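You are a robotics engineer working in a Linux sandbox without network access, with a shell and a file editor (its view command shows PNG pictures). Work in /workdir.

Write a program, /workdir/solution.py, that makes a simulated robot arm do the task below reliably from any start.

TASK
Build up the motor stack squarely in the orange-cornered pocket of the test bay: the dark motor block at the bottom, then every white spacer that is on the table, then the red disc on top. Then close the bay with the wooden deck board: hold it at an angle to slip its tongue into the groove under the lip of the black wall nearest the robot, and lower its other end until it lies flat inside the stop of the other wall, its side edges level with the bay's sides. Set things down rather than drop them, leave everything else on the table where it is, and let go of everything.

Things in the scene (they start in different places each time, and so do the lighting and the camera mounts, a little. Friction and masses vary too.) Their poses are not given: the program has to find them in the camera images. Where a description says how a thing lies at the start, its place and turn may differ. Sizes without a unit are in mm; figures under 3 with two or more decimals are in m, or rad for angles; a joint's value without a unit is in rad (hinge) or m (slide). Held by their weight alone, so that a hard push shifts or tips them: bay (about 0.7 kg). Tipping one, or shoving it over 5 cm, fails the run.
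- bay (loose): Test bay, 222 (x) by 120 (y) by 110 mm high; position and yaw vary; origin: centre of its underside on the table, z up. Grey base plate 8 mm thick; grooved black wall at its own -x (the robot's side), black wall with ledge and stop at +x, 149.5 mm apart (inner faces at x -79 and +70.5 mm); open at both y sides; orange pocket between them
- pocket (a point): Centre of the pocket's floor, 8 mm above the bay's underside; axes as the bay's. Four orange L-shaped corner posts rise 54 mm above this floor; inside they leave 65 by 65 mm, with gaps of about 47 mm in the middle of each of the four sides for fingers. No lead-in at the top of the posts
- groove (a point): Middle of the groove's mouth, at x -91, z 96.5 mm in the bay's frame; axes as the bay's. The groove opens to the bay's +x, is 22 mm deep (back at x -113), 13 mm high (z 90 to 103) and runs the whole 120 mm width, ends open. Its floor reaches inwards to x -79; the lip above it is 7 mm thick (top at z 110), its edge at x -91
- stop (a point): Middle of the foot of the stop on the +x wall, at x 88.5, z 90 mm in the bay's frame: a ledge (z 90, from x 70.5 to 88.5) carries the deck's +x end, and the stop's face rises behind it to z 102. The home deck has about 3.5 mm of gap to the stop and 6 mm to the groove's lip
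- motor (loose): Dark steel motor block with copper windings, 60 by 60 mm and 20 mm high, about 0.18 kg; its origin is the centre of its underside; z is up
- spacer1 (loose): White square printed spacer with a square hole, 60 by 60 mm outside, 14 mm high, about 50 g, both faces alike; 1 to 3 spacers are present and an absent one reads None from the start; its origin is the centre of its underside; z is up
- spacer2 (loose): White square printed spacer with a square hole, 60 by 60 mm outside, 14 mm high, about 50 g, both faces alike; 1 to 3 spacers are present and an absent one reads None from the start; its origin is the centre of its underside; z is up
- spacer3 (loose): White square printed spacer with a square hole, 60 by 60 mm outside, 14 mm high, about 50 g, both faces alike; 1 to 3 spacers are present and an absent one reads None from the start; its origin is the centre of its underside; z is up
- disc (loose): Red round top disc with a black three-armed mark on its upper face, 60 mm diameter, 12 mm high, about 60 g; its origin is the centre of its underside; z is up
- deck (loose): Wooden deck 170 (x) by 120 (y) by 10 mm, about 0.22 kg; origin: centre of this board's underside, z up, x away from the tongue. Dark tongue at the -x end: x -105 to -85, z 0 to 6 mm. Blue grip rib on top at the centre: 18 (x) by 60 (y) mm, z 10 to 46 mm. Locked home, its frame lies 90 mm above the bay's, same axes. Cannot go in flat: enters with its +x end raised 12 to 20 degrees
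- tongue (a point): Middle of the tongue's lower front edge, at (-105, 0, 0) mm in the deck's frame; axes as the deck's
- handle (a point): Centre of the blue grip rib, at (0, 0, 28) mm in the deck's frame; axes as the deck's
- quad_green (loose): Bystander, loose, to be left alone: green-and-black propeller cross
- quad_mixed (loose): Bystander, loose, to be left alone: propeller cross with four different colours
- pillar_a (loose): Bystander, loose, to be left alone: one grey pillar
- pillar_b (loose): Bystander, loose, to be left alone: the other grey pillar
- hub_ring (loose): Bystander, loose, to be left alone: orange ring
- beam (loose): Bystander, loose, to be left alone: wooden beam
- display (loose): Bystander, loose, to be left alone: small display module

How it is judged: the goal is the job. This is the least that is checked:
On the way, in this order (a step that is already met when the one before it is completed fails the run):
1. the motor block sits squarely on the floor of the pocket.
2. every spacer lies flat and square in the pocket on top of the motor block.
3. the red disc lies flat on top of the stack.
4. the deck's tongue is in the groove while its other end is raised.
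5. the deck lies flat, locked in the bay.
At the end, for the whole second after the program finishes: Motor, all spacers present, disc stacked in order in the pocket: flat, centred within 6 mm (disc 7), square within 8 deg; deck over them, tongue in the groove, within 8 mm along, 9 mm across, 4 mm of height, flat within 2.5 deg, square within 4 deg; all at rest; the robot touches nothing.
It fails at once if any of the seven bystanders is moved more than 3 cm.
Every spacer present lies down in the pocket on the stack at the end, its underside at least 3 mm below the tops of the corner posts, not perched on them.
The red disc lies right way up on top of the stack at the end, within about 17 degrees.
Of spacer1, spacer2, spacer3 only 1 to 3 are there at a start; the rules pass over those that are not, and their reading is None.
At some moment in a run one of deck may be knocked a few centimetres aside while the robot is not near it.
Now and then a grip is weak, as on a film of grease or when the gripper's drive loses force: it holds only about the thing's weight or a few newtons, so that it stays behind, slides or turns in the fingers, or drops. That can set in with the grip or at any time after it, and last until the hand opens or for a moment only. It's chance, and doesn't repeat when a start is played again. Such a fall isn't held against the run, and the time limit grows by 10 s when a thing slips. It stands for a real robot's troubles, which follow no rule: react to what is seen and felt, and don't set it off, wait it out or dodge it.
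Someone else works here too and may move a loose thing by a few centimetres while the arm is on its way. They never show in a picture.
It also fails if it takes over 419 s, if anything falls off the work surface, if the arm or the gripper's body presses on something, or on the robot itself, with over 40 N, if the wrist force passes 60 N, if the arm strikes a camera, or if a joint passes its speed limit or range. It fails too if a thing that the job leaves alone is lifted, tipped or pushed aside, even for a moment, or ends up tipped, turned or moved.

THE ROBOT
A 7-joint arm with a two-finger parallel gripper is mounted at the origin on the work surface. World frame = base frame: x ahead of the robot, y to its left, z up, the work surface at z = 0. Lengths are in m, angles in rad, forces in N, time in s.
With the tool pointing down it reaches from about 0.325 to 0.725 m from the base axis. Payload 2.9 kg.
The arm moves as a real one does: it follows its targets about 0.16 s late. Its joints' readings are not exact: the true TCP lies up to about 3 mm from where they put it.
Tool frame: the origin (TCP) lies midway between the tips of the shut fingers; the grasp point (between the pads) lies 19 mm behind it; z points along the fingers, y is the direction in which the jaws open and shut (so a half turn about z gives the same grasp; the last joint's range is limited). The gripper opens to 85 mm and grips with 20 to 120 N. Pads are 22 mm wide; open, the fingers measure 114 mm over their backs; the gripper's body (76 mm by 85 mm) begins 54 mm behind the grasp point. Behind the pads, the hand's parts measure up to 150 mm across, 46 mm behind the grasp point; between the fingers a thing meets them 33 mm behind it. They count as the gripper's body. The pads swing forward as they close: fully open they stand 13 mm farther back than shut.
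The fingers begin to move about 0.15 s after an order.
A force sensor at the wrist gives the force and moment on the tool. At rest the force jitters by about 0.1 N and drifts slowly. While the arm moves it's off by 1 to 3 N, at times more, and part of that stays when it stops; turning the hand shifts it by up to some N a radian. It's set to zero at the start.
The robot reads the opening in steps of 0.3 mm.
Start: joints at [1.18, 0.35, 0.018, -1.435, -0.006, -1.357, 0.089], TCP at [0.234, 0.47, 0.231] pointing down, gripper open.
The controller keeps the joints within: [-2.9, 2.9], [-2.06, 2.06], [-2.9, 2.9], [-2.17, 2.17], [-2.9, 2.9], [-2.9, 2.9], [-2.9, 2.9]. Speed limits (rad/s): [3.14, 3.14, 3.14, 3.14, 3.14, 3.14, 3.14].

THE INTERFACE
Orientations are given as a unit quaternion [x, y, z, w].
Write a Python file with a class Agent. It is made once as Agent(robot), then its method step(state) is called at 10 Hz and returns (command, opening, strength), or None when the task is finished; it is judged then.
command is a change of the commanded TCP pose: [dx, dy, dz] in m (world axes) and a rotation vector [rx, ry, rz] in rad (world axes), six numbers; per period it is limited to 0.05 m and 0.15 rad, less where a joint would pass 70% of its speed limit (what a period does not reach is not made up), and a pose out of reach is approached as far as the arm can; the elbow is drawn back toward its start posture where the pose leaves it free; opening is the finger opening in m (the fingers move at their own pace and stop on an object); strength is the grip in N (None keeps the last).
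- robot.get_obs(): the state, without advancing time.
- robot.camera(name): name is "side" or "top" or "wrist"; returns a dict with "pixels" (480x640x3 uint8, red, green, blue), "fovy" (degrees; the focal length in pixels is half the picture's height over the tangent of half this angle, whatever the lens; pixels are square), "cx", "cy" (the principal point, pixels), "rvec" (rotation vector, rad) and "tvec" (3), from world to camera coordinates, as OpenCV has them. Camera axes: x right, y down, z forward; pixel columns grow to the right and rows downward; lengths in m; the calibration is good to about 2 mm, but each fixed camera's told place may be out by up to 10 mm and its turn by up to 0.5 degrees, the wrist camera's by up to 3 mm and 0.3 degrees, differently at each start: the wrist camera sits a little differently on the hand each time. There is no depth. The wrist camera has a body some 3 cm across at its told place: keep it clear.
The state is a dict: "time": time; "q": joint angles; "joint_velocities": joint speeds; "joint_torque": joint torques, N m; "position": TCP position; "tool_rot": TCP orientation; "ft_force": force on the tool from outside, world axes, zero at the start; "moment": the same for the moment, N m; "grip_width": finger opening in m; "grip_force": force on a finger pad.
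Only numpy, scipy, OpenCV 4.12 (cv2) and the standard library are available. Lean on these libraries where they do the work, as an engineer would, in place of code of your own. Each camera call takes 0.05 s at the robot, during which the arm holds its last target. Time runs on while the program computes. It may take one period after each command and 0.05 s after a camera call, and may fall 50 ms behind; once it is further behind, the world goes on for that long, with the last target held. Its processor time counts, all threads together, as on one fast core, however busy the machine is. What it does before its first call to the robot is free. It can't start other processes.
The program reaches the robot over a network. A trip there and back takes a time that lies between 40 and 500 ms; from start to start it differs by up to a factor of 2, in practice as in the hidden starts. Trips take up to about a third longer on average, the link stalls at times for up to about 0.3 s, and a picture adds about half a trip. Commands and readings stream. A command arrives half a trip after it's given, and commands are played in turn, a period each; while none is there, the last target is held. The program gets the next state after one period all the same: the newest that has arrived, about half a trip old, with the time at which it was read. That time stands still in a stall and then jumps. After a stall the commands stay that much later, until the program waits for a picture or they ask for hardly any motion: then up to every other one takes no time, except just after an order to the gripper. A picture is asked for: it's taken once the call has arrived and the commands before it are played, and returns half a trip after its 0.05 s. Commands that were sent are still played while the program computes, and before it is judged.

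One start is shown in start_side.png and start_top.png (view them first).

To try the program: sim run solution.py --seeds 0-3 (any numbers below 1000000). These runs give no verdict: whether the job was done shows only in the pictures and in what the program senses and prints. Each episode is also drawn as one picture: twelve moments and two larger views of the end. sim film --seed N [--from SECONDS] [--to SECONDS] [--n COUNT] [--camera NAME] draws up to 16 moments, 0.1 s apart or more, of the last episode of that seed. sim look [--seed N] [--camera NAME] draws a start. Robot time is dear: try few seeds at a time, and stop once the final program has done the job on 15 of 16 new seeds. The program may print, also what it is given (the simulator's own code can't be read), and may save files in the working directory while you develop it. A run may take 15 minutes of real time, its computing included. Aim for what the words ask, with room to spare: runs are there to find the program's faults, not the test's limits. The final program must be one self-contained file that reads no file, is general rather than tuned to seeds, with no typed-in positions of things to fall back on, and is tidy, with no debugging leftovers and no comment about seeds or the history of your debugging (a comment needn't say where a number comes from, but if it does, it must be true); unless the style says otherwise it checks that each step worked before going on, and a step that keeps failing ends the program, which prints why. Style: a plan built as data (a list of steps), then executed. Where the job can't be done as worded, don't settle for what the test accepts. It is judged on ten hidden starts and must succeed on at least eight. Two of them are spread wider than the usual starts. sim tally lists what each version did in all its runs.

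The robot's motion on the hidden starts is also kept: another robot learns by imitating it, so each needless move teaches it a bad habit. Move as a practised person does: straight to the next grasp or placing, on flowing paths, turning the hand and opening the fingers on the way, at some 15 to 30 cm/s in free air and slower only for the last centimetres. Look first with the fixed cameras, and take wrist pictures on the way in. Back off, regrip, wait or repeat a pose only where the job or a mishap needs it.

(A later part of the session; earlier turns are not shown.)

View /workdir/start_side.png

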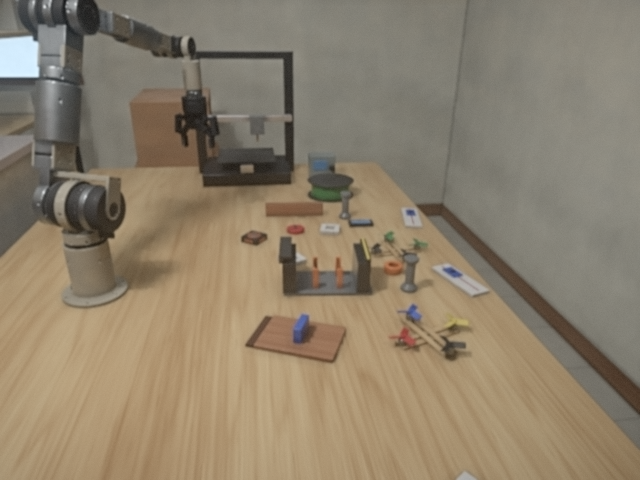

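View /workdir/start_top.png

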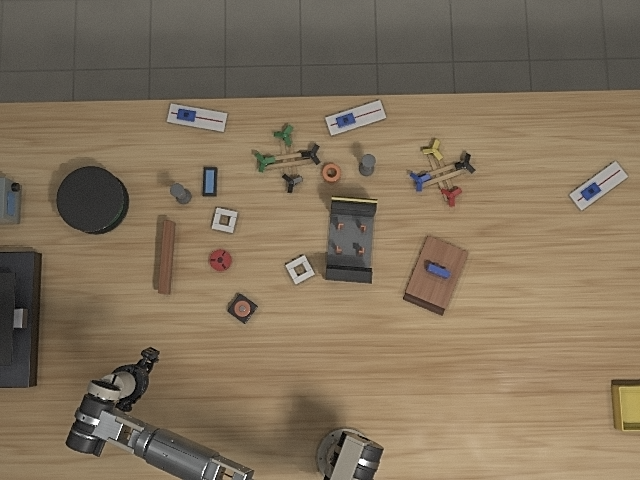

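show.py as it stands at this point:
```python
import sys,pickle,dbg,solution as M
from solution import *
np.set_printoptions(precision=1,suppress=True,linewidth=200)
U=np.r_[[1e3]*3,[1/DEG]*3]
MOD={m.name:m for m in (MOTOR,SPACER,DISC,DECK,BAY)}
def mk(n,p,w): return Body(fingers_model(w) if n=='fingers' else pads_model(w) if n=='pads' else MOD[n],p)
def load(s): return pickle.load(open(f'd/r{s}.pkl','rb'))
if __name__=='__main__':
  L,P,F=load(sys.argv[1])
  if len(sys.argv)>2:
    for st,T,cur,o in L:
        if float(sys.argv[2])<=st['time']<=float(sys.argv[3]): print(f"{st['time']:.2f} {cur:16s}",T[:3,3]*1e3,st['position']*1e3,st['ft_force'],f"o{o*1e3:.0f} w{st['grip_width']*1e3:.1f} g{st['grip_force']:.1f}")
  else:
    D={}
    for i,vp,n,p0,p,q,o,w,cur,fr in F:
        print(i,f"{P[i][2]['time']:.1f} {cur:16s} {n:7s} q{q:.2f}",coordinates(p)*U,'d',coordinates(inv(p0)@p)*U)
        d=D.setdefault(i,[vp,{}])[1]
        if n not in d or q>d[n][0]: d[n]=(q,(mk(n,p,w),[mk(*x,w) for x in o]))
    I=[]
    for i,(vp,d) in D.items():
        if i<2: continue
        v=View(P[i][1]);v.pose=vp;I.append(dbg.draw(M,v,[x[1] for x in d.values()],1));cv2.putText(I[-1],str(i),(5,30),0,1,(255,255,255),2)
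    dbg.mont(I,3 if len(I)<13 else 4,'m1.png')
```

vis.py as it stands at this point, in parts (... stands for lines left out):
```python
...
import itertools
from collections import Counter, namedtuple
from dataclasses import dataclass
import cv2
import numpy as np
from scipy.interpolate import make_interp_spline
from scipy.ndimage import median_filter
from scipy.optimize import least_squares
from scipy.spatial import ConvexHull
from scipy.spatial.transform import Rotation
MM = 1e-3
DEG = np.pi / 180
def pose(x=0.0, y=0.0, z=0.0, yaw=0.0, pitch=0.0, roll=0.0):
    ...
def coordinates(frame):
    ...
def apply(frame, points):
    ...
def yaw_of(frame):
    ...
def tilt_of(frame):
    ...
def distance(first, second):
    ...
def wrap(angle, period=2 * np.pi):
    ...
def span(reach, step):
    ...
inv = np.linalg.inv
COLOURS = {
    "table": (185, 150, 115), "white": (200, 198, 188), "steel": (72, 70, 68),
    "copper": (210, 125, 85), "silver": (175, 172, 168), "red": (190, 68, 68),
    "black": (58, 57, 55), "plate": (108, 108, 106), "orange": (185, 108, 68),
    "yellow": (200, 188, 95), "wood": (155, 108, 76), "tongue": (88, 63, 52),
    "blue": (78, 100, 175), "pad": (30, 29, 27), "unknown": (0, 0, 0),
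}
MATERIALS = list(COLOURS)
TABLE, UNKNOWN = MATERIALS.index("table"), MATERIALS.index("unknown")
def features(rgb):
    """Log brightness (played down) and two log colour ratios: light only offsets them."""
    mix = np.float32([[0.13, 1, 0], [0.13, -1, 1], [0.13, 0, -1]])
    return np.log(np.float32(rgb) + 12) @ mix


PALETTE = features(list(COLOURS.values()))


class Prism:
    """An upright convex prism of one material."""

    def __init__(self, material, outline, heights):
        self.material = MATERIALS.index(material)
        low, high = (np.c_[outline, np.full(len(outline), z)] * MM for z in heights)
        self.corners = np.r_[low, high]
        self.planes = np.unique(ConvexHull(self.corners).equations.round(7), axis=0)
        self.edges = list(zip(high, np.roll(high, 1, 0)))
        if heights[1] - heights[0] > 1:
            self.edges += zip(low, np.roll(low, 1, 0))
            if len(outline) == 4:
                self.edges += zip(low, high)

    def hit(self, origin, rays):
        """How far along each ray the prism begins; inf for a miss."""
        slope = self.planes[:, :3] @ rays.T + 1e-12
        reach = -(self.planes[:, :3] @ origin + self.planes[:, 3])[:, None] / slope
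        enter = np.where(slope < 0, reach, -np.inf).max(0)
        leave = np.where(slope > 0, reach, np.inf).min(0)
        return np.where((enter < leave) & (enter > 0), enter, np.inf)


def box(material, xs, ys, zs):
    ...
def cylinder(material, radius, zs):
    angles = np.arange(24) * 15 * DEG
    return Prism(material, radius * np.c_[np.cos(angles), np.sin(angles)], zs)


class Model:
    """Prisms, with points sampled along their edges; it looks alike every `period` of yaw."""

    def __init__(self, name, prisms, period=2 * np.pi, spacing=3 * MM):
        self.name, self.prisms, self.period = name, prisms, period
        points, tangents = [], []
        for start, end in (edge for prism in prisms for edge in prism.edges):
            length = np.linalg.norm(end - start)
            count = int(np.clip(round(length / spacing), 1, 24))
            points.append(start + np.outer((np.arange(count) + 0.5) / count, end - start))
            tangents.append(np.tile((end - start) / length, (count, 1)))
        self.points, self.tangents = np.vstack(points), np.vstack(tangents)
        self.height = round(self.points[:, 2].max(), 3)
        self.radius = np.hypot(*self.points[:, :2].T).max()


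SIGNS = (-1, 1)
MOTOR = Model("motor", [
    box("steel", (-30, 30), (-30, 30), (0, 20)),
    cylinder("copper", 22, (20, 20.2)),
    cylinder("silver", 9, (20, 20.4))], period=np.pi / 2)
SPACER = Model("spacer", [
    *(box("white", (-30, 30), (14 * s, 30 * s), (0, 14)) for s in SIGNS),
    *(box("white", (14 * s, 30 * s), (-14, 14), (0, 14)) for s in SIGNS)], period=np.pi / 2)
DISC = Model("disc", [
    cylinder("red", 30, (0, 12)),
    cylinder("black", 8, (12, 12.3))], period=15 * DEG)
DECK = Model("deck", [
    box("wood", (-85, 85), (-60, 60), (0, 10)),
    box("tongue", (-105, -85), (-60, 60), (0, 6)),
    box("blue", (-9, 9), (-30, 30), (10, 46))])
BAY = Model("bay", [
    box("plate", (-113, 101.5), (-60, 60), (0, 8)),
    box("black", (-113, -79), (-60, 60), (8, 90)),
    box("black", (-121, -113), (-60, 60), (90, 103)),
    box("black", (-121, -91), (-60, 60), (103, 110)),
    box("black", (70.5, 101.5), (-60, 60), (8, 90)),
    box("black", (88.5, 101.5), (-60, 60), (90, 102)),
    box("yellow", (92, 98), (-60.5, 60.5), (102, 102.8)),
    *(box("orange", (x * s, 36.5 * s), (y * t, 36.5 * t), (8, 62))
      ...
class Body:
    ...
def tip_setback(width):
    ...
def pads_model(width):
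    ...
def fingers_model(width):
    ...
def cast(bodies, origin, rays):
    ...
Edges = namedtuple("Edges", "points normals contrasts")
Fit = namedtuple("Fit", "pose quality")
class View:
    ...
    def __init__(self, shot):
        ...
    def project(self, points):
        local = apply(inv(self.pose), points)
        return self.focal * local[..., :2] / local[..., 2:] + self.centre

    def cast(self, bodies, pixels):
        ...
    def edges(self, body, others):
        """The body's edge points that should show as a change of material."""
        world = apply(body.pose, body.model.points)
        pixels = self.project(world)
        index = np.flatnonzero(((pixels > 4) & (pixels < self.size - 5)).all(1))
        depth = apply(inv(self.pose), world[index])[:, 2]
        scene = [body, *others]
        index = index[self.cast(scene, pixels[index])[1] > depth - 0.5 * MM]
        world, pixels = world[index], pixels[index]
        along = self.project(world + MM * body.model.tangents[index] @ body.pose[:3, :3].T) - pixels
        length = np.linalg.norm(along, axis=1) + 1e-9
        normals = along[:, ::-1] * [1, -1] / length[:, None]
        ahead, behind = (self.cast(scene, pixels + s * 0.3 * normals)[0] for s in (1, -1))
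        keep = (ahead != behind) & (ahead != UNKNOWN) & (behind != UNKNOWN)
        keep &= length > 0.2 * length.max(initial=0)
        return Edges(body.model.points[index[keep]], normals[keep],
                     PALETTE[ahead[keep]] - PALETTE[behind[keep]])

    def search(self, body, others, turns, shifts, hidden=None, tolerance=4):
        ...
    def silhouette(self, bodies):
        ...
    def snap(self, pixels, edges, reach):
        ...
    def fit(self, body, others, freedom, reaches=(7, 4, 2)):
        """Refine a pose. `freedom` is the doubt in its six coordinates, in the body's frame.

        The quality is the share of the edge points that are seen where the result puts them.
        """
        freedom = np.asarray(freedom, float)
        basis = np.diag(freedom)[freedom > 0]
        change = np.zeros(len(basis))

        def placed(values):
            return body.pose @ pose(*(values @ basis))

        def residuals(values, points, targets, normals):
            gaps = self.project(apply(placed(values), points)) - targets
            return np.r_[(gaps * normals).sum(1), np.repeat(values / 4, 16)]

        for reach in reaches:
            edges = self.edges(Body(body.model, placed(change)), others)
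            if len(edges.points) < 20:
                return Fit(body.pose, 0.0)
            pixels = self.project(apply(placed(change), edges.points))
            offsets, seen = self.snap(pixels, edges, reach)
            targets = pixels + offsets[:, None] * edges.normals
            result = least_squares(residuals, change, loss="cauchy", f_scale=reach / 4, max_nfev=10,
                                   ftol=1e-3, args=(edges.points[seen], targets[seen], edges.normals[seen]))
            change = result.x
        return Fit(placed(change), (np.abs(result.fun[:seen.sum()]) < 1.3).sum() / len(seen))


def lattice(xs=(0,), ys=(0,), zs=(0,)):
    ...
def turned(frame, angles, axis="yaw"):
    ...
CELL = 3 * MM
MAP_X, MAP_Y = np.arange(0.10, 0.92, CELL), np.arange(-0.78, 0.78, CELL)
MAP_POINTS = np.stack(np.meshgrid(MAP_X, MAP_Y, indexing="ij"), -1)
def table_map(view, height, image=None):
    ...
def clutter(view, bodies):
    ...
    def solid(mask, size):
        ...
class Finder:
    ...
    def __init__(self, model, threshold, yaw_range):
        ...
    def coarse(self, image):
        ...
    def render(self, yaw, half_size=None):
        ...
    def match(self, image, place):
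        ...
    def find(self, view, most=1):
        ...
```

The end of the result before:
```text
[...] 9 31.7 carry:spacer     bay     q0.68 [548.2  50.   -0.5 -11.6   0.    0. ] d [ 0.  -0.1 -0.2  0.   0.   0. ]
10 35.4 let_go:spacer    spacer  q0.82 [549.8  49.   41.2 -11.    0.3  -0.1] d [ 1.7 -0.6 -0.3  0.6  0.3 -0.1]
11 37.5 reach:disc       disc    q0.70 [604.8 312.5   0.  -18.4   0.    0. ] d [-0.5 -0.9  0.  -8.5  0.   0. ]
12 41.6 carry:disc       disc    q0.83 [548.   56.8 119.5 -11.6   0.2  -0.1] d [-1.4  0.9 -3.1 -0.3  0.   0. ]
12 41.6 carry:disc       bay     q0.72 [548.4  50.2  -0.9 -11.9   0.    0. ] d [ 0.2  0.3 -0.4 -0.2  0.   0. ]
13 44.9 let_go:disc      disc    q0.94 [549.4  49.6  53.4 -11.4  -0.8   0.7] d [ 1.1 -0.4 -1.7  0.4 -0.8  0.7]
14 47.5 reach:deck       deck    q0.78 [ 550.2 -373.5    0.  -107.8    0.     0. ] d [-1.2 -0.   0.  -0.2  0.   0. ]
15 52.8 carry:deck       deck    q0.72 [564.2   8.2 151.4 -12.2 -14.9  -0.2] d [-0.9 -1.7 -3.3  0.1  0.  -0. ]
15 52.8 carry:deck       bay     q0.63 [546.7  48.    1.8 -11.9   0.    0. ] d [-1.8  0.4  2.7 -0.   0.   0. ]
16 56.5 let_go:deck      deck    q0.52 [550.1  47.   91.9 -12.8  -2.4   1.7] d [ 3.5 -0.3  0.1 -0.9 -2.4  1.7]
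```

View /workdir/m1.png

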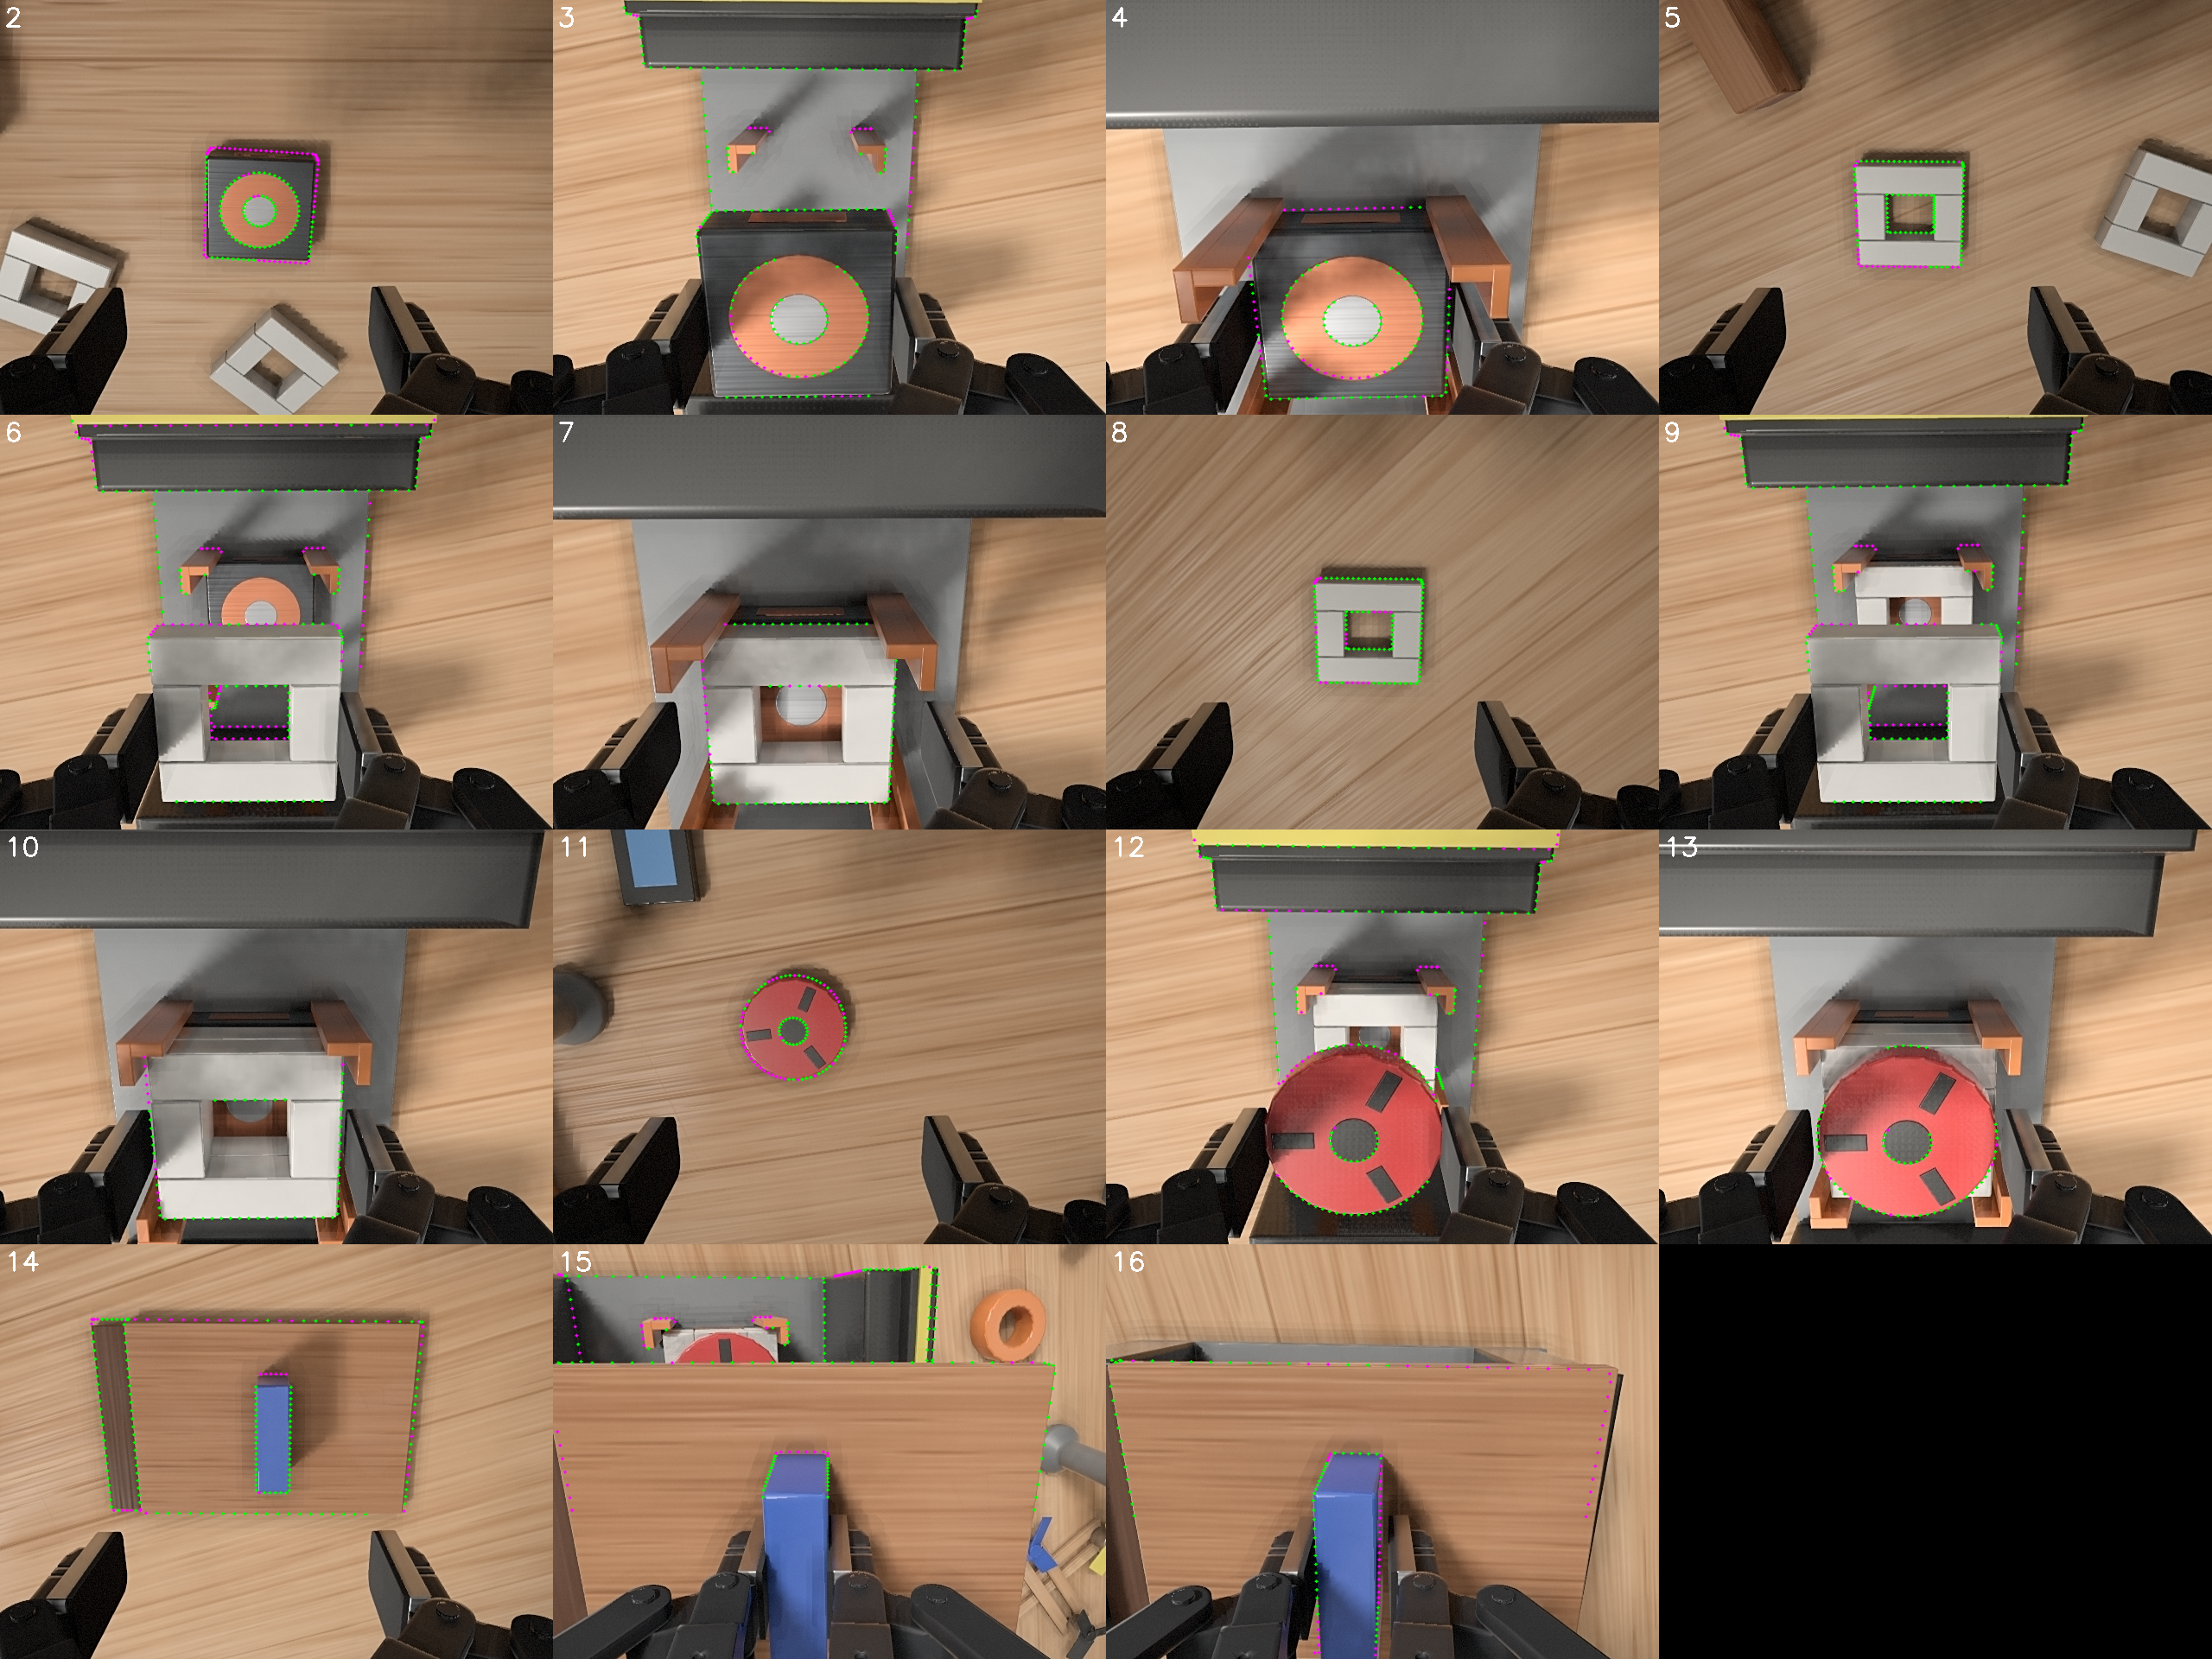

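```bash
cd /workdir; python3 show.py 0 7.3 12.6; echo; python3 show.py 0 52.3 57; python3 -c "
from show import *
L,P,F=load(0)
def z(i,x,y): return cv2.resize(P[i][1]['pixels'][y:y+260,x:x+300,::-1],None,fx=3,fy=3,interpolation=cv2.INTER_CUBIC)
dbg.mont([z(3,130,220),z(9,130,220),z(12,130,220),z(15,130,70)],2,'m2.png')"
```

View /workdir/m2.png

View /workdir/pics/film_6_0.png

```text
7.36 lower_in:motor   [547.1  48.4 120.1] [533.   77.2 126.6] [ 1.3 -2.7 -1.1] o0 w59.4 g30.4
7.92 lower_in:motor   [548.4  48.7 110.3] [546.4  48.  123.7] [ 0.5  0.  -1.6] o0 w59.4 g30.4
8.03 lower_in:motor   [549.2  48.8  98.3] [546.5  47.9 123.6] [ 0.5 -0.2 -1.7] o0 w59.4 g30.4
8.13 lower_in:motor   [549.3  48.8  88.3] [546.5  48.  123.2] [ 0.5 -0.2 -1.6] o0 w59.4 g30.4
8.23 lower_in:motor   [549.3  48.8  78.6] [547.2  48.3 121.1] [-0.5 -0.4 -0.9] o0 w59.4 g30.4
8.32 lower_in:motor   [549.3  48.8  71.3] [550.5  49.  116.7] [ 0.5 -1.1 -0.4] o0 w59.4 g30.4
8.42 lower_in:motor   [549.3  48.8  66.3] [551.4  49.2 108.3] [ 0.3 -0.4 -1.2] o0 w59.4 g30.4
8.53 lower_in:motor   [549.3  48.8  61.5] [550.5  48.9  97. ] [ 0.1  0.2 -2.1] o0 w59.4 g30.4
8.62 lower_in:motor   [549.3  48.8  56.6] [550.3  48.4  87.8] [ 0.3 -1.2 -2.1] o0 w59.4 g30.4
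8.68 lower_in:motor   [549.3  48.8  51.7] [550.1  48.3  83.3] [ 0.4 -0.6 -2.1] o0 w59.4 g30.4
8.78 lower_in:motor   [549.3  48.8  46.8] [549.8  48.2  75. ] [ 1.  -0.3 -1.8] o0 w59.4 g30.4
8.92 lower_in:motor   [549.3  48.8  41.9] [549.8  48.1  67.2] [ 0.1 -0.4 -1.3] o0 w59.4 g30.4
9.02 lower_in:motor   [549.3  48.8  37.1] [549.7  48.1  62. ] [ 0.1 -0.5 -1.4] o0 w59.4 g30.4
9.12 lower_in:motor   [549.3  48.8  32.2] [549.7  48.   57. ] [ 0.  -0.6 -1.4] o0 w59.4 g30.4
9.23 lower_in:motor   [549.3  48.8  27.3] [549.6  48.1  51.3] [ 0.1 -0.3 -1.6] o0 w59.4 g30.4
9.33 lower_in:motor   [549.3  48.8  22.4] [549.6  48.   46.4] [ 0.6 -0.3 -1.7] o0 w59.4 g30.4
9.43 lower_in:motor   [549.3  48.8  17.5] [549.6  48.   41.5] [ 0.2 -0.2 -1.4] o0 w59.4 g30.4
9.51 lower_in:motor   [549.3  48.8  13.9] [549.6  48.   37.8] [ 0.3 -0.3 -1.8] o0 w59.4 g30.4
9.63 lower_in:motor   [549.3  48.8  12.2] [549.6  48.   31.7] [ 0.7 -0.5 -1.5] o0 w59.4 g30.4
9.72 lower_in:motor   [549.3  48.8  10.9] [549.6  48.   27.2] [ 0.2 -0.5 -1.9] o0 w59.4 g30.4
9.80 lower_in:motor   [549.3  48.8  10.9] [549.6  48.   23.6] [ 0.4 -0.3 -1.4] o0 w59.4 g30.4
9.93 lower_in:motor   [549.3  48.8  10.9] [549.5  48.   17.6] [-0.  -0.2 -1.7] o0 w59.4 g30.4
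9.99 lower_in:motor   [549.3  48.8  10.9] [549.5  48.   15.7] [-0.1 -0.2 -1.8] o0 w59.4 g30.4
10.12 lower_in:motor   [549.3  48.8  10.9] [549.5  48.   12.8] [ 0.5  0.1 -1.8] o0 w59.4 g30.4
10.22 lower_in:motor   [549.3  48.8  10.6] [549.5  48.   11.8] [ 0.2 -0.2 -1.5] o0 w59.4 g30.4
10.30 lower_in:motor   [549.3  48.8  10.4] [549.5  48.   11.5] [ 0.4 -0.5 -1.5] o0 w59.4 g30.4
10.42 lower_in:motor   [549.3  48.8  10.1] [549.5  48.   11.2] [ 0.3 -0.3 -1.4] o0 w59.4 g30.4
10.53 lower_in:motor   [549.3  48.8   9.9] [549.4  48.   10.9] [ 0.4 -0.3 -1.5] o0 w59.4 g30.4
10.61 lower_in:motor   [549.3  48.8   9.6] [549.4  48.   10.7] [ 0.4 -0.4 -1.6] o0 w59.4 g30.4
10.73 lower_in:motor   [549.3  48.8   9.4] [549.4  48.   10.4] [ 0.4 -0.4 -1.6] o0 w59.4 g30.4
10.83 lower_in:motor   [549.3  48.8   9.1] [549.4  47.9  10.2] [ 0.3 -0.3 -1.4] o0 w59.4 g30.4
10.92 lower_in:motor   [549.3  48.8   8.9] [549.4  48.   10. ] [ 0.5 -0.3 -1.4] o0 w59.4 g30.4
11.03 lower_in:motor   [549.3  48.8   8.6] [549.4  48.    9.8] [ 0.4 -0.3 -1.4] o0 w59.4 g30.4
11.12 lower_in:motor   [549.3  48.8   8.4] [549.4  48.    9.5] [ 0.3 -0.4 -1.6] o0 w59.4 g30.4
11.22 lower_in:motor   [549.3  48.8   8.1] [549.4  48.    9.3] [ 0.3 -0.3 -1.6] o0 w59.4 g30.4
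11.33 lower_in:motor   [549.3  48.8   7.9] [549.4  48.    9.1] [ 0.1 -0.4 -1.7] o0 w59.4 g30.4
11.42 lower_in:motor   [549.3  48.8   7.6] [549.4  48.    9. ] [ 0.2 -0.5 -1.7] o0 w59.4 g30.4
11.53 lower_in:motor   [549.3  48.8   7.4] [549.5  48.    8.7] [ 0.1 -0.3 -1.5] o0 w59.4 g30.4
11.62 lower_in:motor   [549.3  48.8   7.1] [549.5  48.    8.6] [ 0.1 -0.3 -1.7] o0 w59.4 g30.4
11.70 lower_in:motor   [549.3  48.8   6.9] [549.5  48.    8.4] [ 0.2 -0.3 -1.7] o0 w59.4 g30.4
11.82 lower_in:motor   [549.3  48.8   6.6] [549.6  47.9   8.3] [ 0.2 -0.1 -0.4] o0 w59.4 g30.5
11.93 let_go:motor     [549.3  48.8   6.6] [549.5  48.    8.3] [ 0.1 -0.1  1. ] o80 w59.4 g30.6
12.03 let_go:motor     [549.3  48.8   6.6] [549.5  48.    8.3] [ 0.2 -0.1  2.7] o80 w59.4 g30.9
12.13 reach:spacer     [549.3  48.8  10. ] [549.5  48.    8.3] [-0.3 -0.1  5.1] o80 w59.4 g31.1

52.33 carry:deck       [560.3  12.4 169.2] [559.9 -26.3 170.1] [-0.4  0.5 -2.1] o0 w17.2 g51.5
52.44 slip_in:deck     [560.6  15.8 168.7] [560.4 -10.  170.4] [-0.4 -0.1 -0.9] o0 w17.2 g51.5
53.05 slip_in:deck     [561.4  25.5 167. ] [560.5  11.5 169.5] [ 0.   0.1 -2.1] o0 w17.2 g51.5
53.12 slip_in:deck     [562.4  37.1 165. ] [560.5  11.4 169.5] [-0.1  0.2 -2.2] o0 w17.2 g51.5
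53.24 slip_in:deck     [562.9  46.  161.7] [560.5  11.4 169.5] [ 0.1  0.2 -2.1] o0 w17.2 g51.5
53.33 slip_in:deck     [562.2  46.9 156.3] [560.4  11.6 169.5] [-0.1  0.2 -2. ] o0 w17.2 g51.5
53.43 slip_in:deck     [561.6  47.1 151.4] [559.9  12.1 169.6] [-0.4  0.6 -1.9] o0 w17.2 g51.5
53.55 slip_in:deck     [560.9  47.2 146.5] [559.3  24.2 166.6] [-0.1 -0.5 -2.6] o0 w17.2 g51.4
53.64 slip_in:deck     [559.   47.6 142.7] [560.9  39.3 163.9] [ 0.8  1.7 -2. ] o0 w17.2 g51.4
53.69 slip_in:deck     [556.   48.2 141.2] [561.   46.7 162.1] [ 0.1  0.6 -2.3] o0 w17.2 g51.5
53.82 slip_in:deck     [553.1  48.8 140.7] [563.3  49.6 158.3] [-0.7 -0.1 -2.2] o0 w17.2 g51.4
53.93 slip_in:deck     [550.3  49.4 140.2] [563.7  47.3 153.1] [ 0.1  0.1 -2.2] o0 w17.2 g51.4
54.04 slip_in:deck     [547.4  50.  139.7] [561.6  45.6 147.5] [-0.3  0.4 -1.8] o0 w17.2 g51.4
54.11 slip_in:deck     [544.5  50.6 138.5] [560.1  44.7 145.1] [ 0.3 -0.2 -2.1] o0 w17.2 g51.4
54.25 slip_in:deck     [543.8  50.8 136.6] [556.   44.  141.1] [-0.4 -0.3 -1.9] o0 w17.2 g51.4
54.33 slip_in:deck     [544.   50.8 134.5] [555.   45.7 139.6] [ 2.4 -0.  -1.6] o0 w17.2 g51.4
54.45 slip_in:deck     [544.1  50.7 132.4] [549.1  47.9 137.5] [ 0.8  0.5 -3.8] o0 w17.2 g51.2
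54.54 slip_in:deck     [544.3  50.7 130.4] [547.2  49.2 137.5] [ 0.4 -0.1 -5.2] o0 w17.2 g50.9
54.64 slip_in:deck     [544.6  50.6 128.3] [545.1  50.1 136.7] [ 3.   0.3 -6.6] o0 w17.2 g50.8
54.74 slip_in:deck     [545.1  50.5 126.2] [541.4  50.1 135.6] [-1.4 -0.  -7.7] o0 w17.2 g50.6
54.84 slip_in:deck     [545.5  50.4 124.2] [542.3  51.4 134.3] [ 0.  -0.2 -8. ] o0 w17.2 g50.6
54.95 slip_in:deck     [545.9  50.4 122.1] [543.2  51.7 132.2] [-0.7  0.4 -7.9] o0 w17.2 g50.6
55.02 slip_in:deck     [546.3  50.3 120.2] [543.7  51.5 130.8] [-0.6  0.3 -8.1] o0 w17.2 g50.6
55.13 slip_in:deck     [546.7  50.2 118.4] [544.5  51.2 128.5] [-0.3  0.1 -7.1] o0 w17.2 g50.8
55.24 slip_in:deck     [547.1  50.1 116.7] [545.2  51.  126.4] [-0.7  0.4 -6. ] o0 w17.2 g50.9
55.33 slip_in:deck     [547.4  50.  115. ] [545.6  51.  124.6] [-0.4  0.7 -5.1] o0 w17.2 g50.9
55.39 slip_in:deck     [547.7  50.  113.5] [546.1  50.4 123.5] [-0.   0.7 -4.4] o0 w17.2 g51.0
55.52 slip_in:deck     [547.9  49.9 112.4] [546.8  49.6 121.2] [ 0.2  0.3 -3.5] o0 w17.2 g51.2
55.62 slip_in:deck     [548.   49.9 111.5] [547.2  49.1 119.4] [ 0.   0.1 -2.8] o0 w17.2 g51.3
55.72 slip_in:deck     [548.   49.9 110.6] [547.5  48.8 117.6] [-0.  -0.1 -2.1] o0 w17.2 g51.4
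55.83 slip_in:deck     [548.   49.9 110.6] [547.8  48.7 115.7] [-0.1  0.4 -2.2] o0 w17.2 g51.4
55.95 let_go:deck      [548.   49.9 110.6] [549.8  48.9 115.4] [-2.6 -0.   7.1] o50 w17.2 g52.7
56.04 let_go:deck      [548.   49.9 110.6] [550.7  49.2 115.6] [-3.5 -0.4 11.7] o50 w17.2 g53.3
56.15 let_go:deck      [548.   49.9 113.9] [551.2  49.4 115.7] [-5.  -0.3 15.3] o50 w17.2 g53.9
56.64 let_go:deck      [548.   49.9 123.3] [550.1  49.1 111.9] [0.1 0.3 0.3] o50 w49.9 g0.0
56.73 let_go:deck      [548.   49.9 138. ] [550.   49.2 111.9] [-0.1  0.2  0.4] o50 w49.9 g0.0
56.83 let_go:deck      [548.   49.9 153.3] [549.9  49.3 111.9] [-0.1  0.1  0.4] o50 w49.9 g0.0
56.92 let_go:deck      [548.   49.9 168. ] [549.   49.2 111.9] [0.2 0.3 0.2] o50 w49.9 g0.0
56.99 let_go:deck      [548.   49.9 177.4] [547.1  49.  112. ] [-0.5  0.3  0.6] o50 w49.9 g0.0
```

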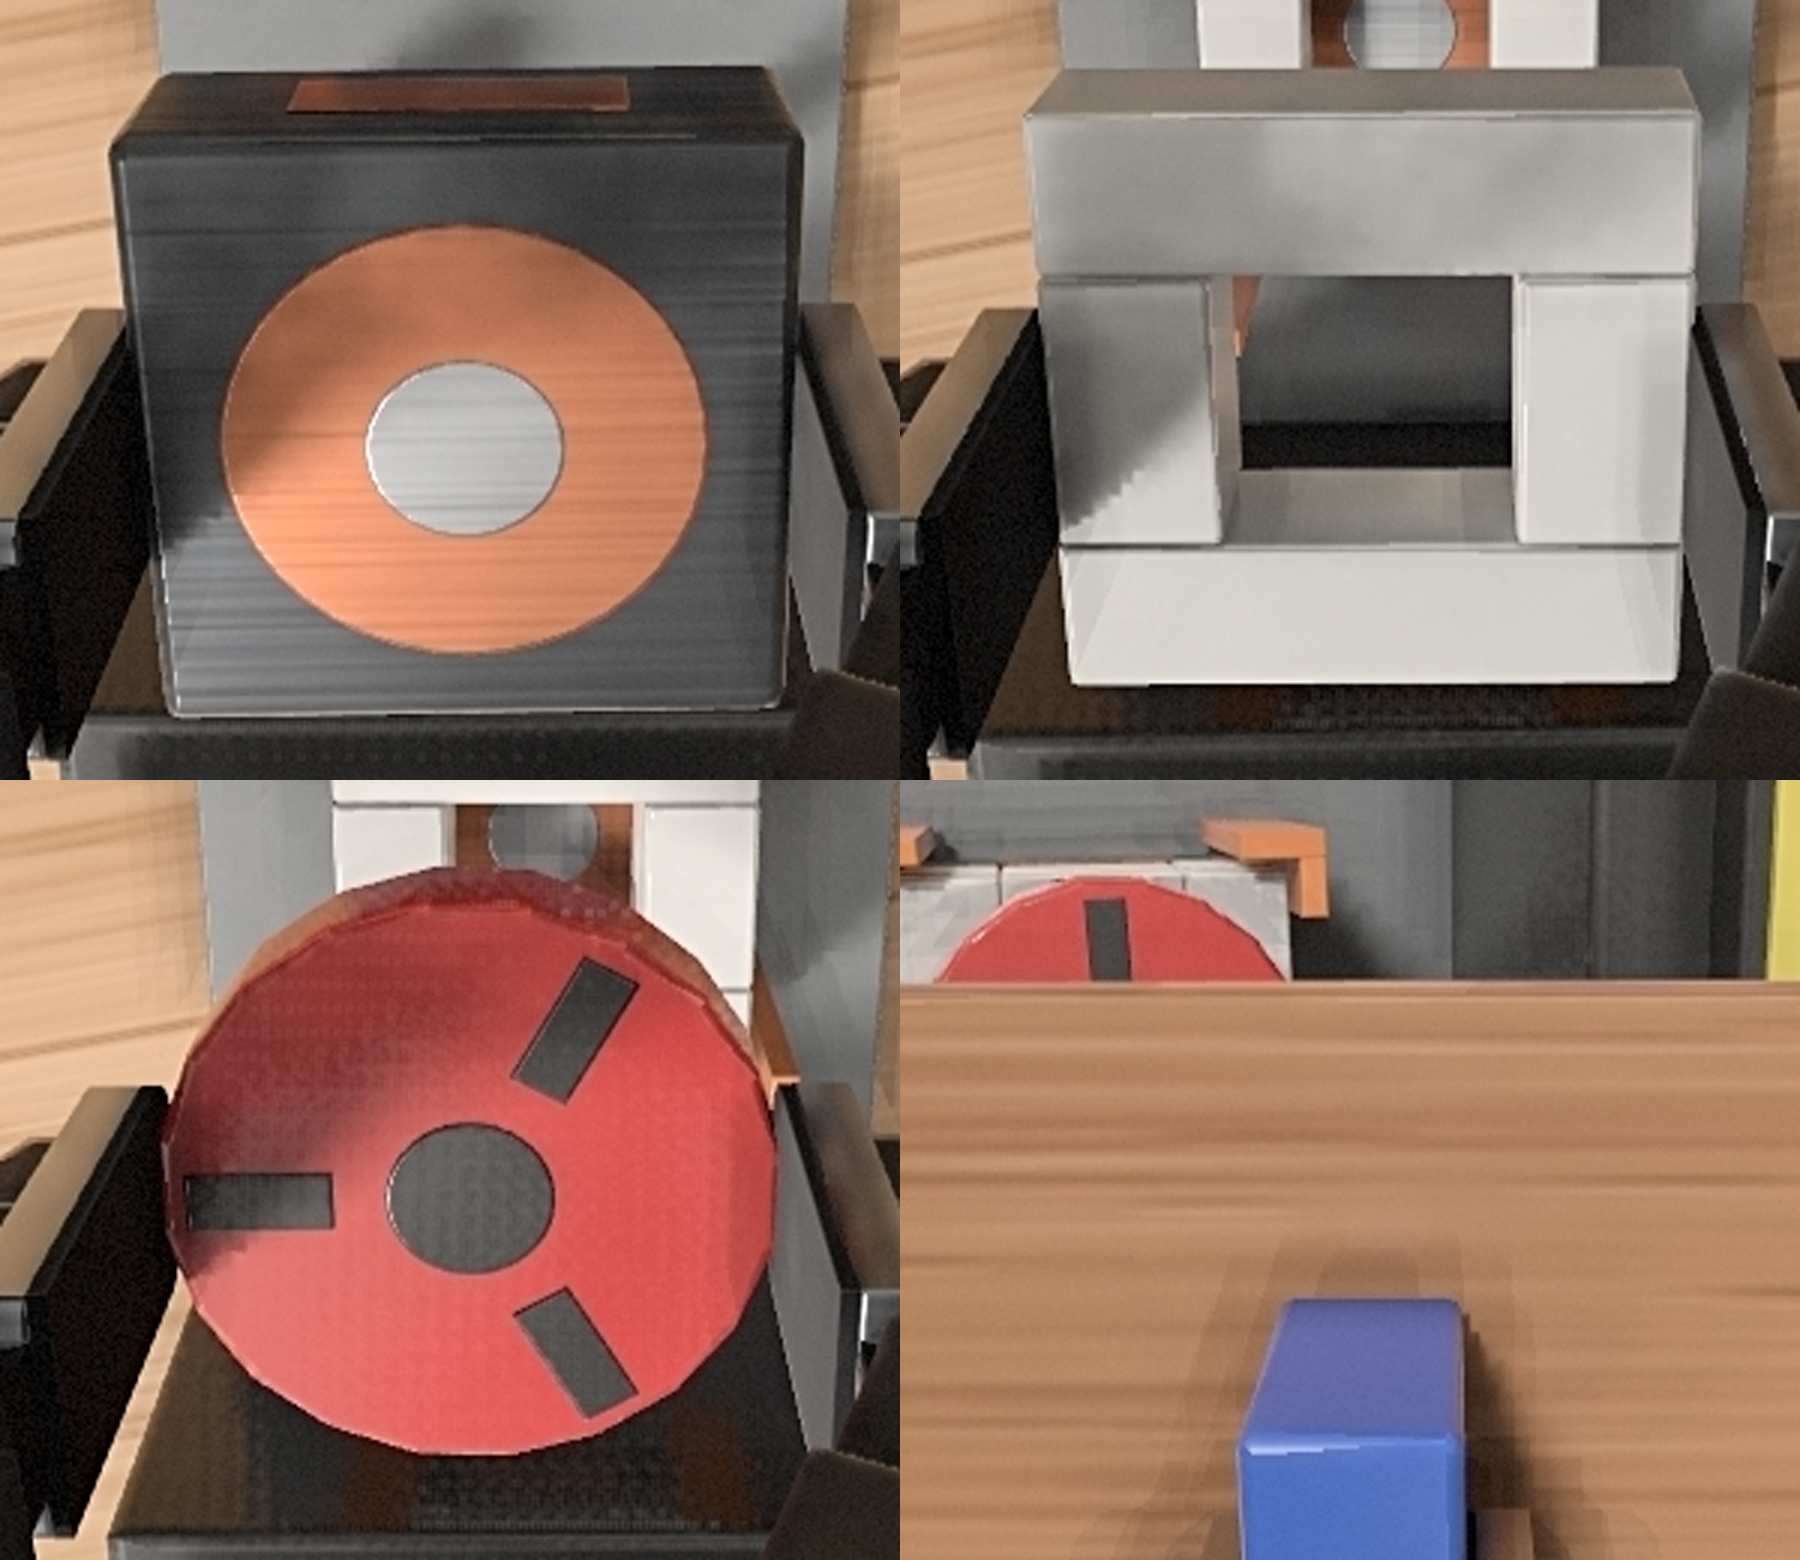

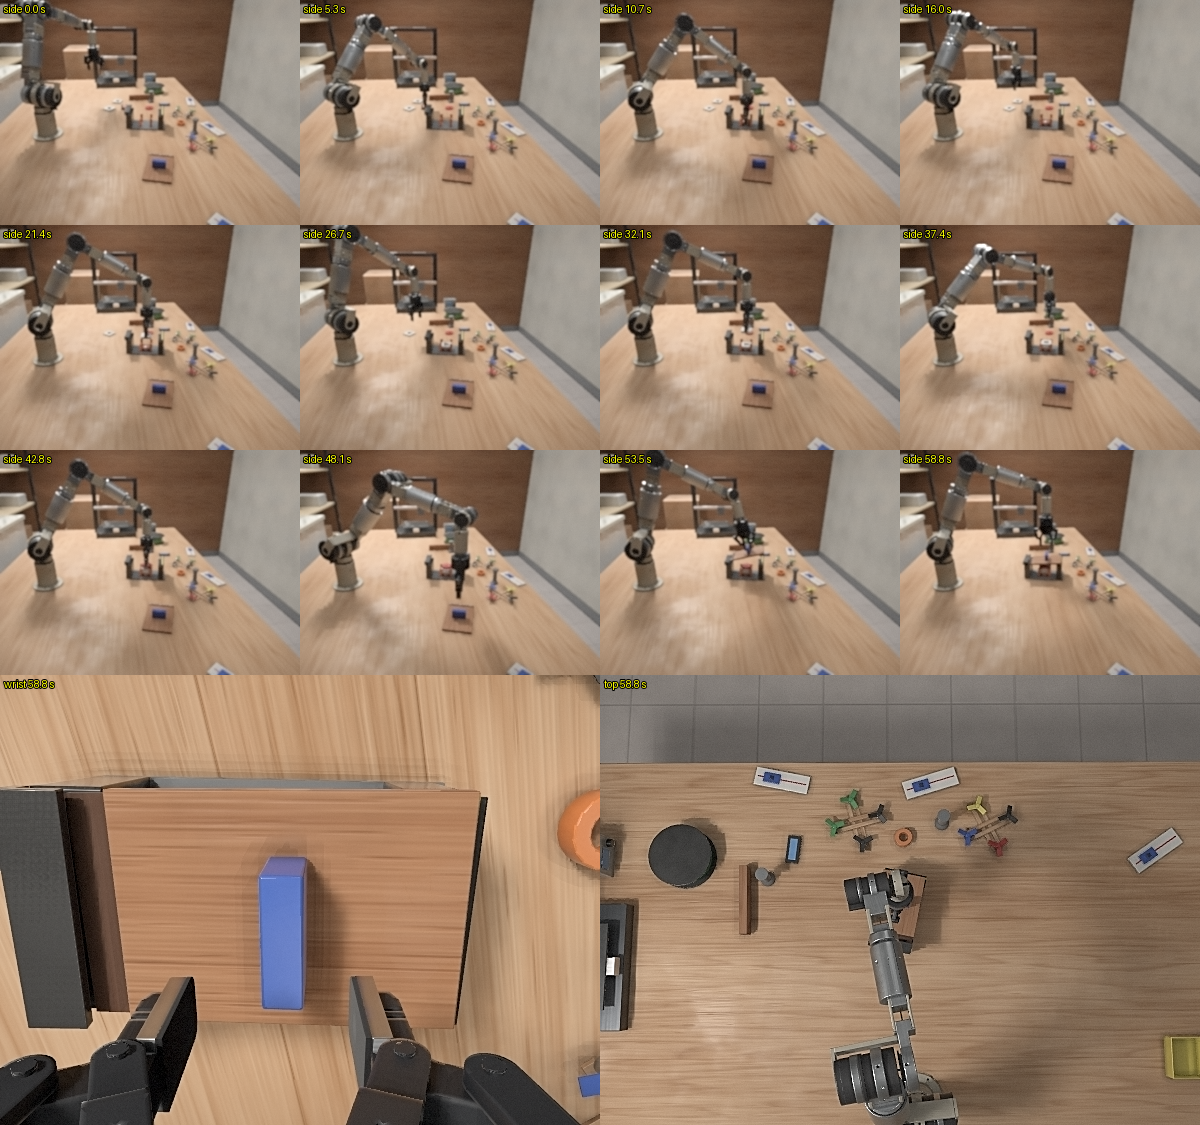

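```bash
cd /workdir; cp d/r0.pkl d/rcal.pkl; python3 - <<'E'
s=open('vis.py').read()
s=s.replace('''"""An upright convex prism of one material."""''','''"""An upright convex prism of one material, with slightly rounded edges."""''')
s=s.replace('''        self.edges = list(zip(high''','''        self.rounding = min(ROUND * np.ptp(self.corners, axis=0).min(), RMAX * MM)
        self.edges = list(zip(high''')
s=s.replace('''    def hit(self''','''    def bevel(self, point):
        """From the centre of the rounding to this point on a sharp edge."""
        faces = np.abs(self.planes @ np.r_[point, 1]) < 1e-6
        return self.rounding * self.planes[faces, :3].sum(0)

    def hit(self''')
s=s.replace('''        points, tangents = [], []
        for start, end in (edge for prism in prisms for edge in prism.edges):''','''        points, tangents, bevels = [], [], []
        for prism, start, end in ((prism, *edge) for prism in prisms for edge in prism.edges):''')
s=s.replace('''        self.points, self.tangents = np.vstack(points), np.vstack(tangents)''','''            bevels.append(np.tile(prism.bevel((start + end) / 2), (count, 1)))
        self.points, self.tangents, self.bevels = map(np.vstack, (points, tangents, bevels))''')
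s=s.replace('''        along = self.project(world + MM * body.model.tangents[index] @ body.pose[:3, :3].T) - pixels''','''        along = self.project(world + MM * model.tangents[index] @ body.pose[:3, :3].T) - pixels''')
s=s.replace('''        world = apply(body.pose, body.model.points)
''','''        model = body.model
        world = apply(body.pose, model.points)
''')
s=s.replace('''        return Edges(body.model.points[index[keep]], normals[keep],
                     PALETTE[ahead[keep]] - PALETTE[behind[keep]])''','''        points = model.outline(index[keep], apply(inv(body.pose), self.pose[:3, 3]))
        return Edges(points, normals[keep], PALETTE[ahead[keep]] - PALETTE[behind[keep]])''')
s=s.replace('''.T).max()

''','''.T).max()

    def outline(self, index, eye):
        """These edge points, drawn in to where the rounded edge ends as seen from the eye."""
        points, bevels = self.points[index], self.bevels[index]
        across = np.cross(points - eye, self.tangents[index])
        across /= np.linalg.norm(across, axis=1, keepdims=True)
        outward = (across * bevels).sum(1)
        inset = np.maximum(np.abs(outward) - np.linalg.norm(bevels, axis=1) / np.sqrt(2), 0)
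        return points - across * (np.sign(outward) * inset)[:, None]

''',1)
open('vis.py','w').write(s)
E
cat > cal.py <<'E'
import pickle,numpy as np,sys,types
src=open('vis.py').read()
for a,b in [('cylinder("copper", 22, (20, 20.2))','cylinder("copper", CR, (CZ-.2, CZ))'),('cylinder("silver", 9, (20, 20.4))','cylinder("silver", SR, (CZ, CZ+SZ))'),('(14 * s, 30 * s)','(H * s, 30 * s)'),('(-14, 14)','(-H,H)'),('"red", 30','"red", DR'),('"black", 8, (12, 12.3)','"black", BR, (BZ-.2, BZ)'),('(92, 98), (-60.5, 60.5), (102, 102.8)','(Y0,Y1),(-YW,YW),(YZ-.9,YZ)'),('101.5','XE'),('-121','XL'),
 ('return Fit(placed(change), (np','self.cost=(np.minimum(result.fun[:seen.sum()]**2,2.5).sum()+2.5*(~seen).sum())/len(seen);return Fit(placed(change), (np'),
 ('return self.focal * local[..., :2] / local[..., 2:] + self.centre','n=local[..., :2] / local[..., 2:];return self.focal*n + self.centre')]:
    assert a in src,a; src=src.replace(a,b)
par=dict(ROUND=.07,RMAX=2,CR=22,CZ=20.3,SR=9,SZ=.3,H=14,DR=30,BR=8,BZ=12.4,Y0=92,Y1=98,YW=60.5,YZ=103,XE=101.5,XL=-121,K1=0)
stp={k:.2 for k in par};stp.update(ROUND=.015,RMAX=.4,K1=.008,SZ=.14,XL=.4)
M=types.ModuleType('M');sys.modules['M']=M
def build(p): M.__dict__.update(p);exec(src,M.__dict__)
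build(par)
L,P,F=pickle.load(open('d/rcal.pkl','rb'));_,P1=pickle.load(open('d/p1.pkl','rb'))
J={}
for i,vp,n,p0,p,q,o,w,cur,fr in F:
    if n!='pads' and i<16: J[i,n]=[P[i][1],vp,n,p,o,w]
for k in P1:
    if k[0] in'bk':
        v=M.View(P1[k]);n='bay' if k[0]=='b' else 'deck';T=M.pose(*P1[k]['st']['position']);T[:3,:3]=M.Rotation.from_quat(P1[k]['st']['tool_rot']).as_matrix()
        o=[('fingers',T@M.pose(roll=np.pi))];b=M.Body(getattr(M,n.upper()),M.pose(.548,.05,0,-.202) if n=='bay' else M.pose(.55,-.3735,0,-1.88))
        b.pose=v.search(b,[],[b.pose],M.lattice(*[M.span(.005,.001)]*2))
        J[k,n]=[P1[k],v.pose,n,v.fit(b,[],[.01,.01,.005,.1,0,0]).pose,o,.085]
import cv2,functools
@functools.cache
def view(k,K1):
    c=dict(J[k][0]);f=240/np.tan(np.radians(c['fovy']/2));K=np.array([[f,0,c['cx']],[0,f,c['cy']],[0,0,1]])
    c['pixels']=cv2.remap(c['pixels'],*cv2.initUndistortRectifyMap(K,np.array([K1,0,0,0.]),None,K,(640,480),cv2.CV_32F),cv2.INTER_CUBIC,borderMode=cv2.BORDER_REPLICATE)
    v=M.View(c);v.pose=J[k][1];return v
def ev(p,show=False):
    build(p);c=0
    for k,j in J.items():
        _,_,n,ps,o,w=j;v=view(k,round(p['K1'],4))
        f=v.fit(M.Body(getattr(M,n.upper()),ps),[M.Body(M.fingers_model(w) if a=='fingers' else getattr(M,a.upper()),b) for a,b in o],[.01,.01,.01,.1,0,0],(4,2,2));c+=v.cost
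        if show: j[3]=f.pose;print(k,(f.pose[:3,3]*1e3).round(1),round(f.quality,2),round(v.cost,2))
    return c
best=ev(par);print(best)
for it in range(3):
    for k in par:
        for s in(1,-1):
            ok=False
            while (c:=ev(q:={**par,k:par[k]+s*stp[k]}))<best-.003: par,best,ok=q,c,True
            if ok:break
    print(best,{k:round(v,3) for k,v in par.items()},flush=True)
ev(par,True)
E
time OMP_NUM_THREADS=1 python3 cal.py
```

```text
20.233303249678553
18.010304286574385 {'ROUND': 0.085, 'RMAX': 1.6, 'CR': 22, 'CZ': 20.3, 'SR': 8.8, 'SZ': 0.3, 'H': 14, 'DR': 30, 'BR': 8.2, 'BZ': 12.2, 'Y0': 92.2, 'Y1': 98.2, 'YW': 60.7, 'YZ': 102.6, 'XE': 102.3, 'XL': -120.6, 'K1': 0.016}
17.60979940058831 {'ROUND': 0.085, 'RMAX': 1.6, 'CR': 22, 'CZ': 20.3, 'SR': 8.8, 'SZ': 0.44, 'H': 14, 'DR': 30.2, 'BR': 8.2, 'BZ': 12.2, 'Y0': 92.4, 'Y1': 98.6, 'YW': 60.7, 'YZ': 102.6, 'XE': 102.5, 'XL': -120.6, 'K1': 0.024}
17.542195780754394 {'ROUND': 0.085, 'RMAX': 1.6, 'CR': 22, 'CZ': 20.3, 'SR': 8.8, 'SZ': 0.3, 'H': 14, 'DR': 30.2, 'BR': 8.2, 'BZ': 12.2, 'Y0': 92.4, 'Y1': 98.6, 'YW': 60.9, 'YZ': 102.6, 'XE': 102.5, 'XL': -120.2, 'K1': 0.024}
(2, 'motor') [435.4 335.   -3.6] 0.83 0.5
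(3, 'motor') [543.9  50.3 122.2] 0.97 0.2
(3, 'bay') [ 5.481e+02  5.010e+01 -5.000e-01] 0.73 0.77
(4, 'motor') [550.2  49.1   6.3] 0.82 0.7
(5, 'spacer') [383.  462.7  -1.6] 0.97 0.22
(6, 'spacer') [547.1  52.6 122.3] 0.75 0.75
(6, 'bay') [ 5.48e+02  5.01e+01 -4.00e-01] 0.75 0.72
(7, 'spacer') [548.8  49.2  26.3] 0.75 0.69
(8, 'spacer') [323.8 326.6  -1.2] 0.93 0.3
(9, 'spacer') [545.8  50.2 122.3] 0.77 0.71
(9, 'bay') [ 5.48e+02  5.00e+01 -4.00e-01] 0.79 0.63
(10, 'spacer') [549.2  49.   40.8] 0.79 0.59
(11, 'disc') [602.4 313.5  -7.9] 0.81 0.68
(12, 'disc') [548.1  56.9 119.6] 0.83 0.56
(12, 'bay') [547.9  50.2  -0.8] 0.81 0.6
(13, 'disc') [549.4  49.6  53.2] 0.9 0.44
(14, 'deck') [ 549.5 -373.1   -1.1] 0.79 0.68
(15, 'deck') [563.9   8.3 151.9] 0.83 0.69
(15, 'bay') [547.4  47.5  -0.7] 0.66 0.99
('b0', 'bay') [ 5.475e+02  4.900e+01 -3.000e-01] 0.83 0.59
('b1', 'bay') [547.6  48.2  -0.6] 0.88 0.51
('b2', 'bay') [547.6  47.6  -0.6] 0.85 0.55
('b3', 'bay') [546.4  48.8  -1. ] 0.79 0.75
('b4', 'bay') [5.487e+02 4.750e+01 2.000e-01] 0.82 0.61
('b5', 'bay') [ 5.489e+02  4.790e+01 -4.000e-01] 0.65 1.06
('b6', 'bay') [ 5.496e+02  4.800e+01 -2.000e-01] 0.81 0.64
('k0', 'deck') [ 549.4 -374.6   -0.9] 0.81 0.65
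('k1', 'deck') [ 548.7 -375.4   -1.2] 0.77 0.76

real	2m19.850s
user	2m18.613s
sys	0m2.148s
```

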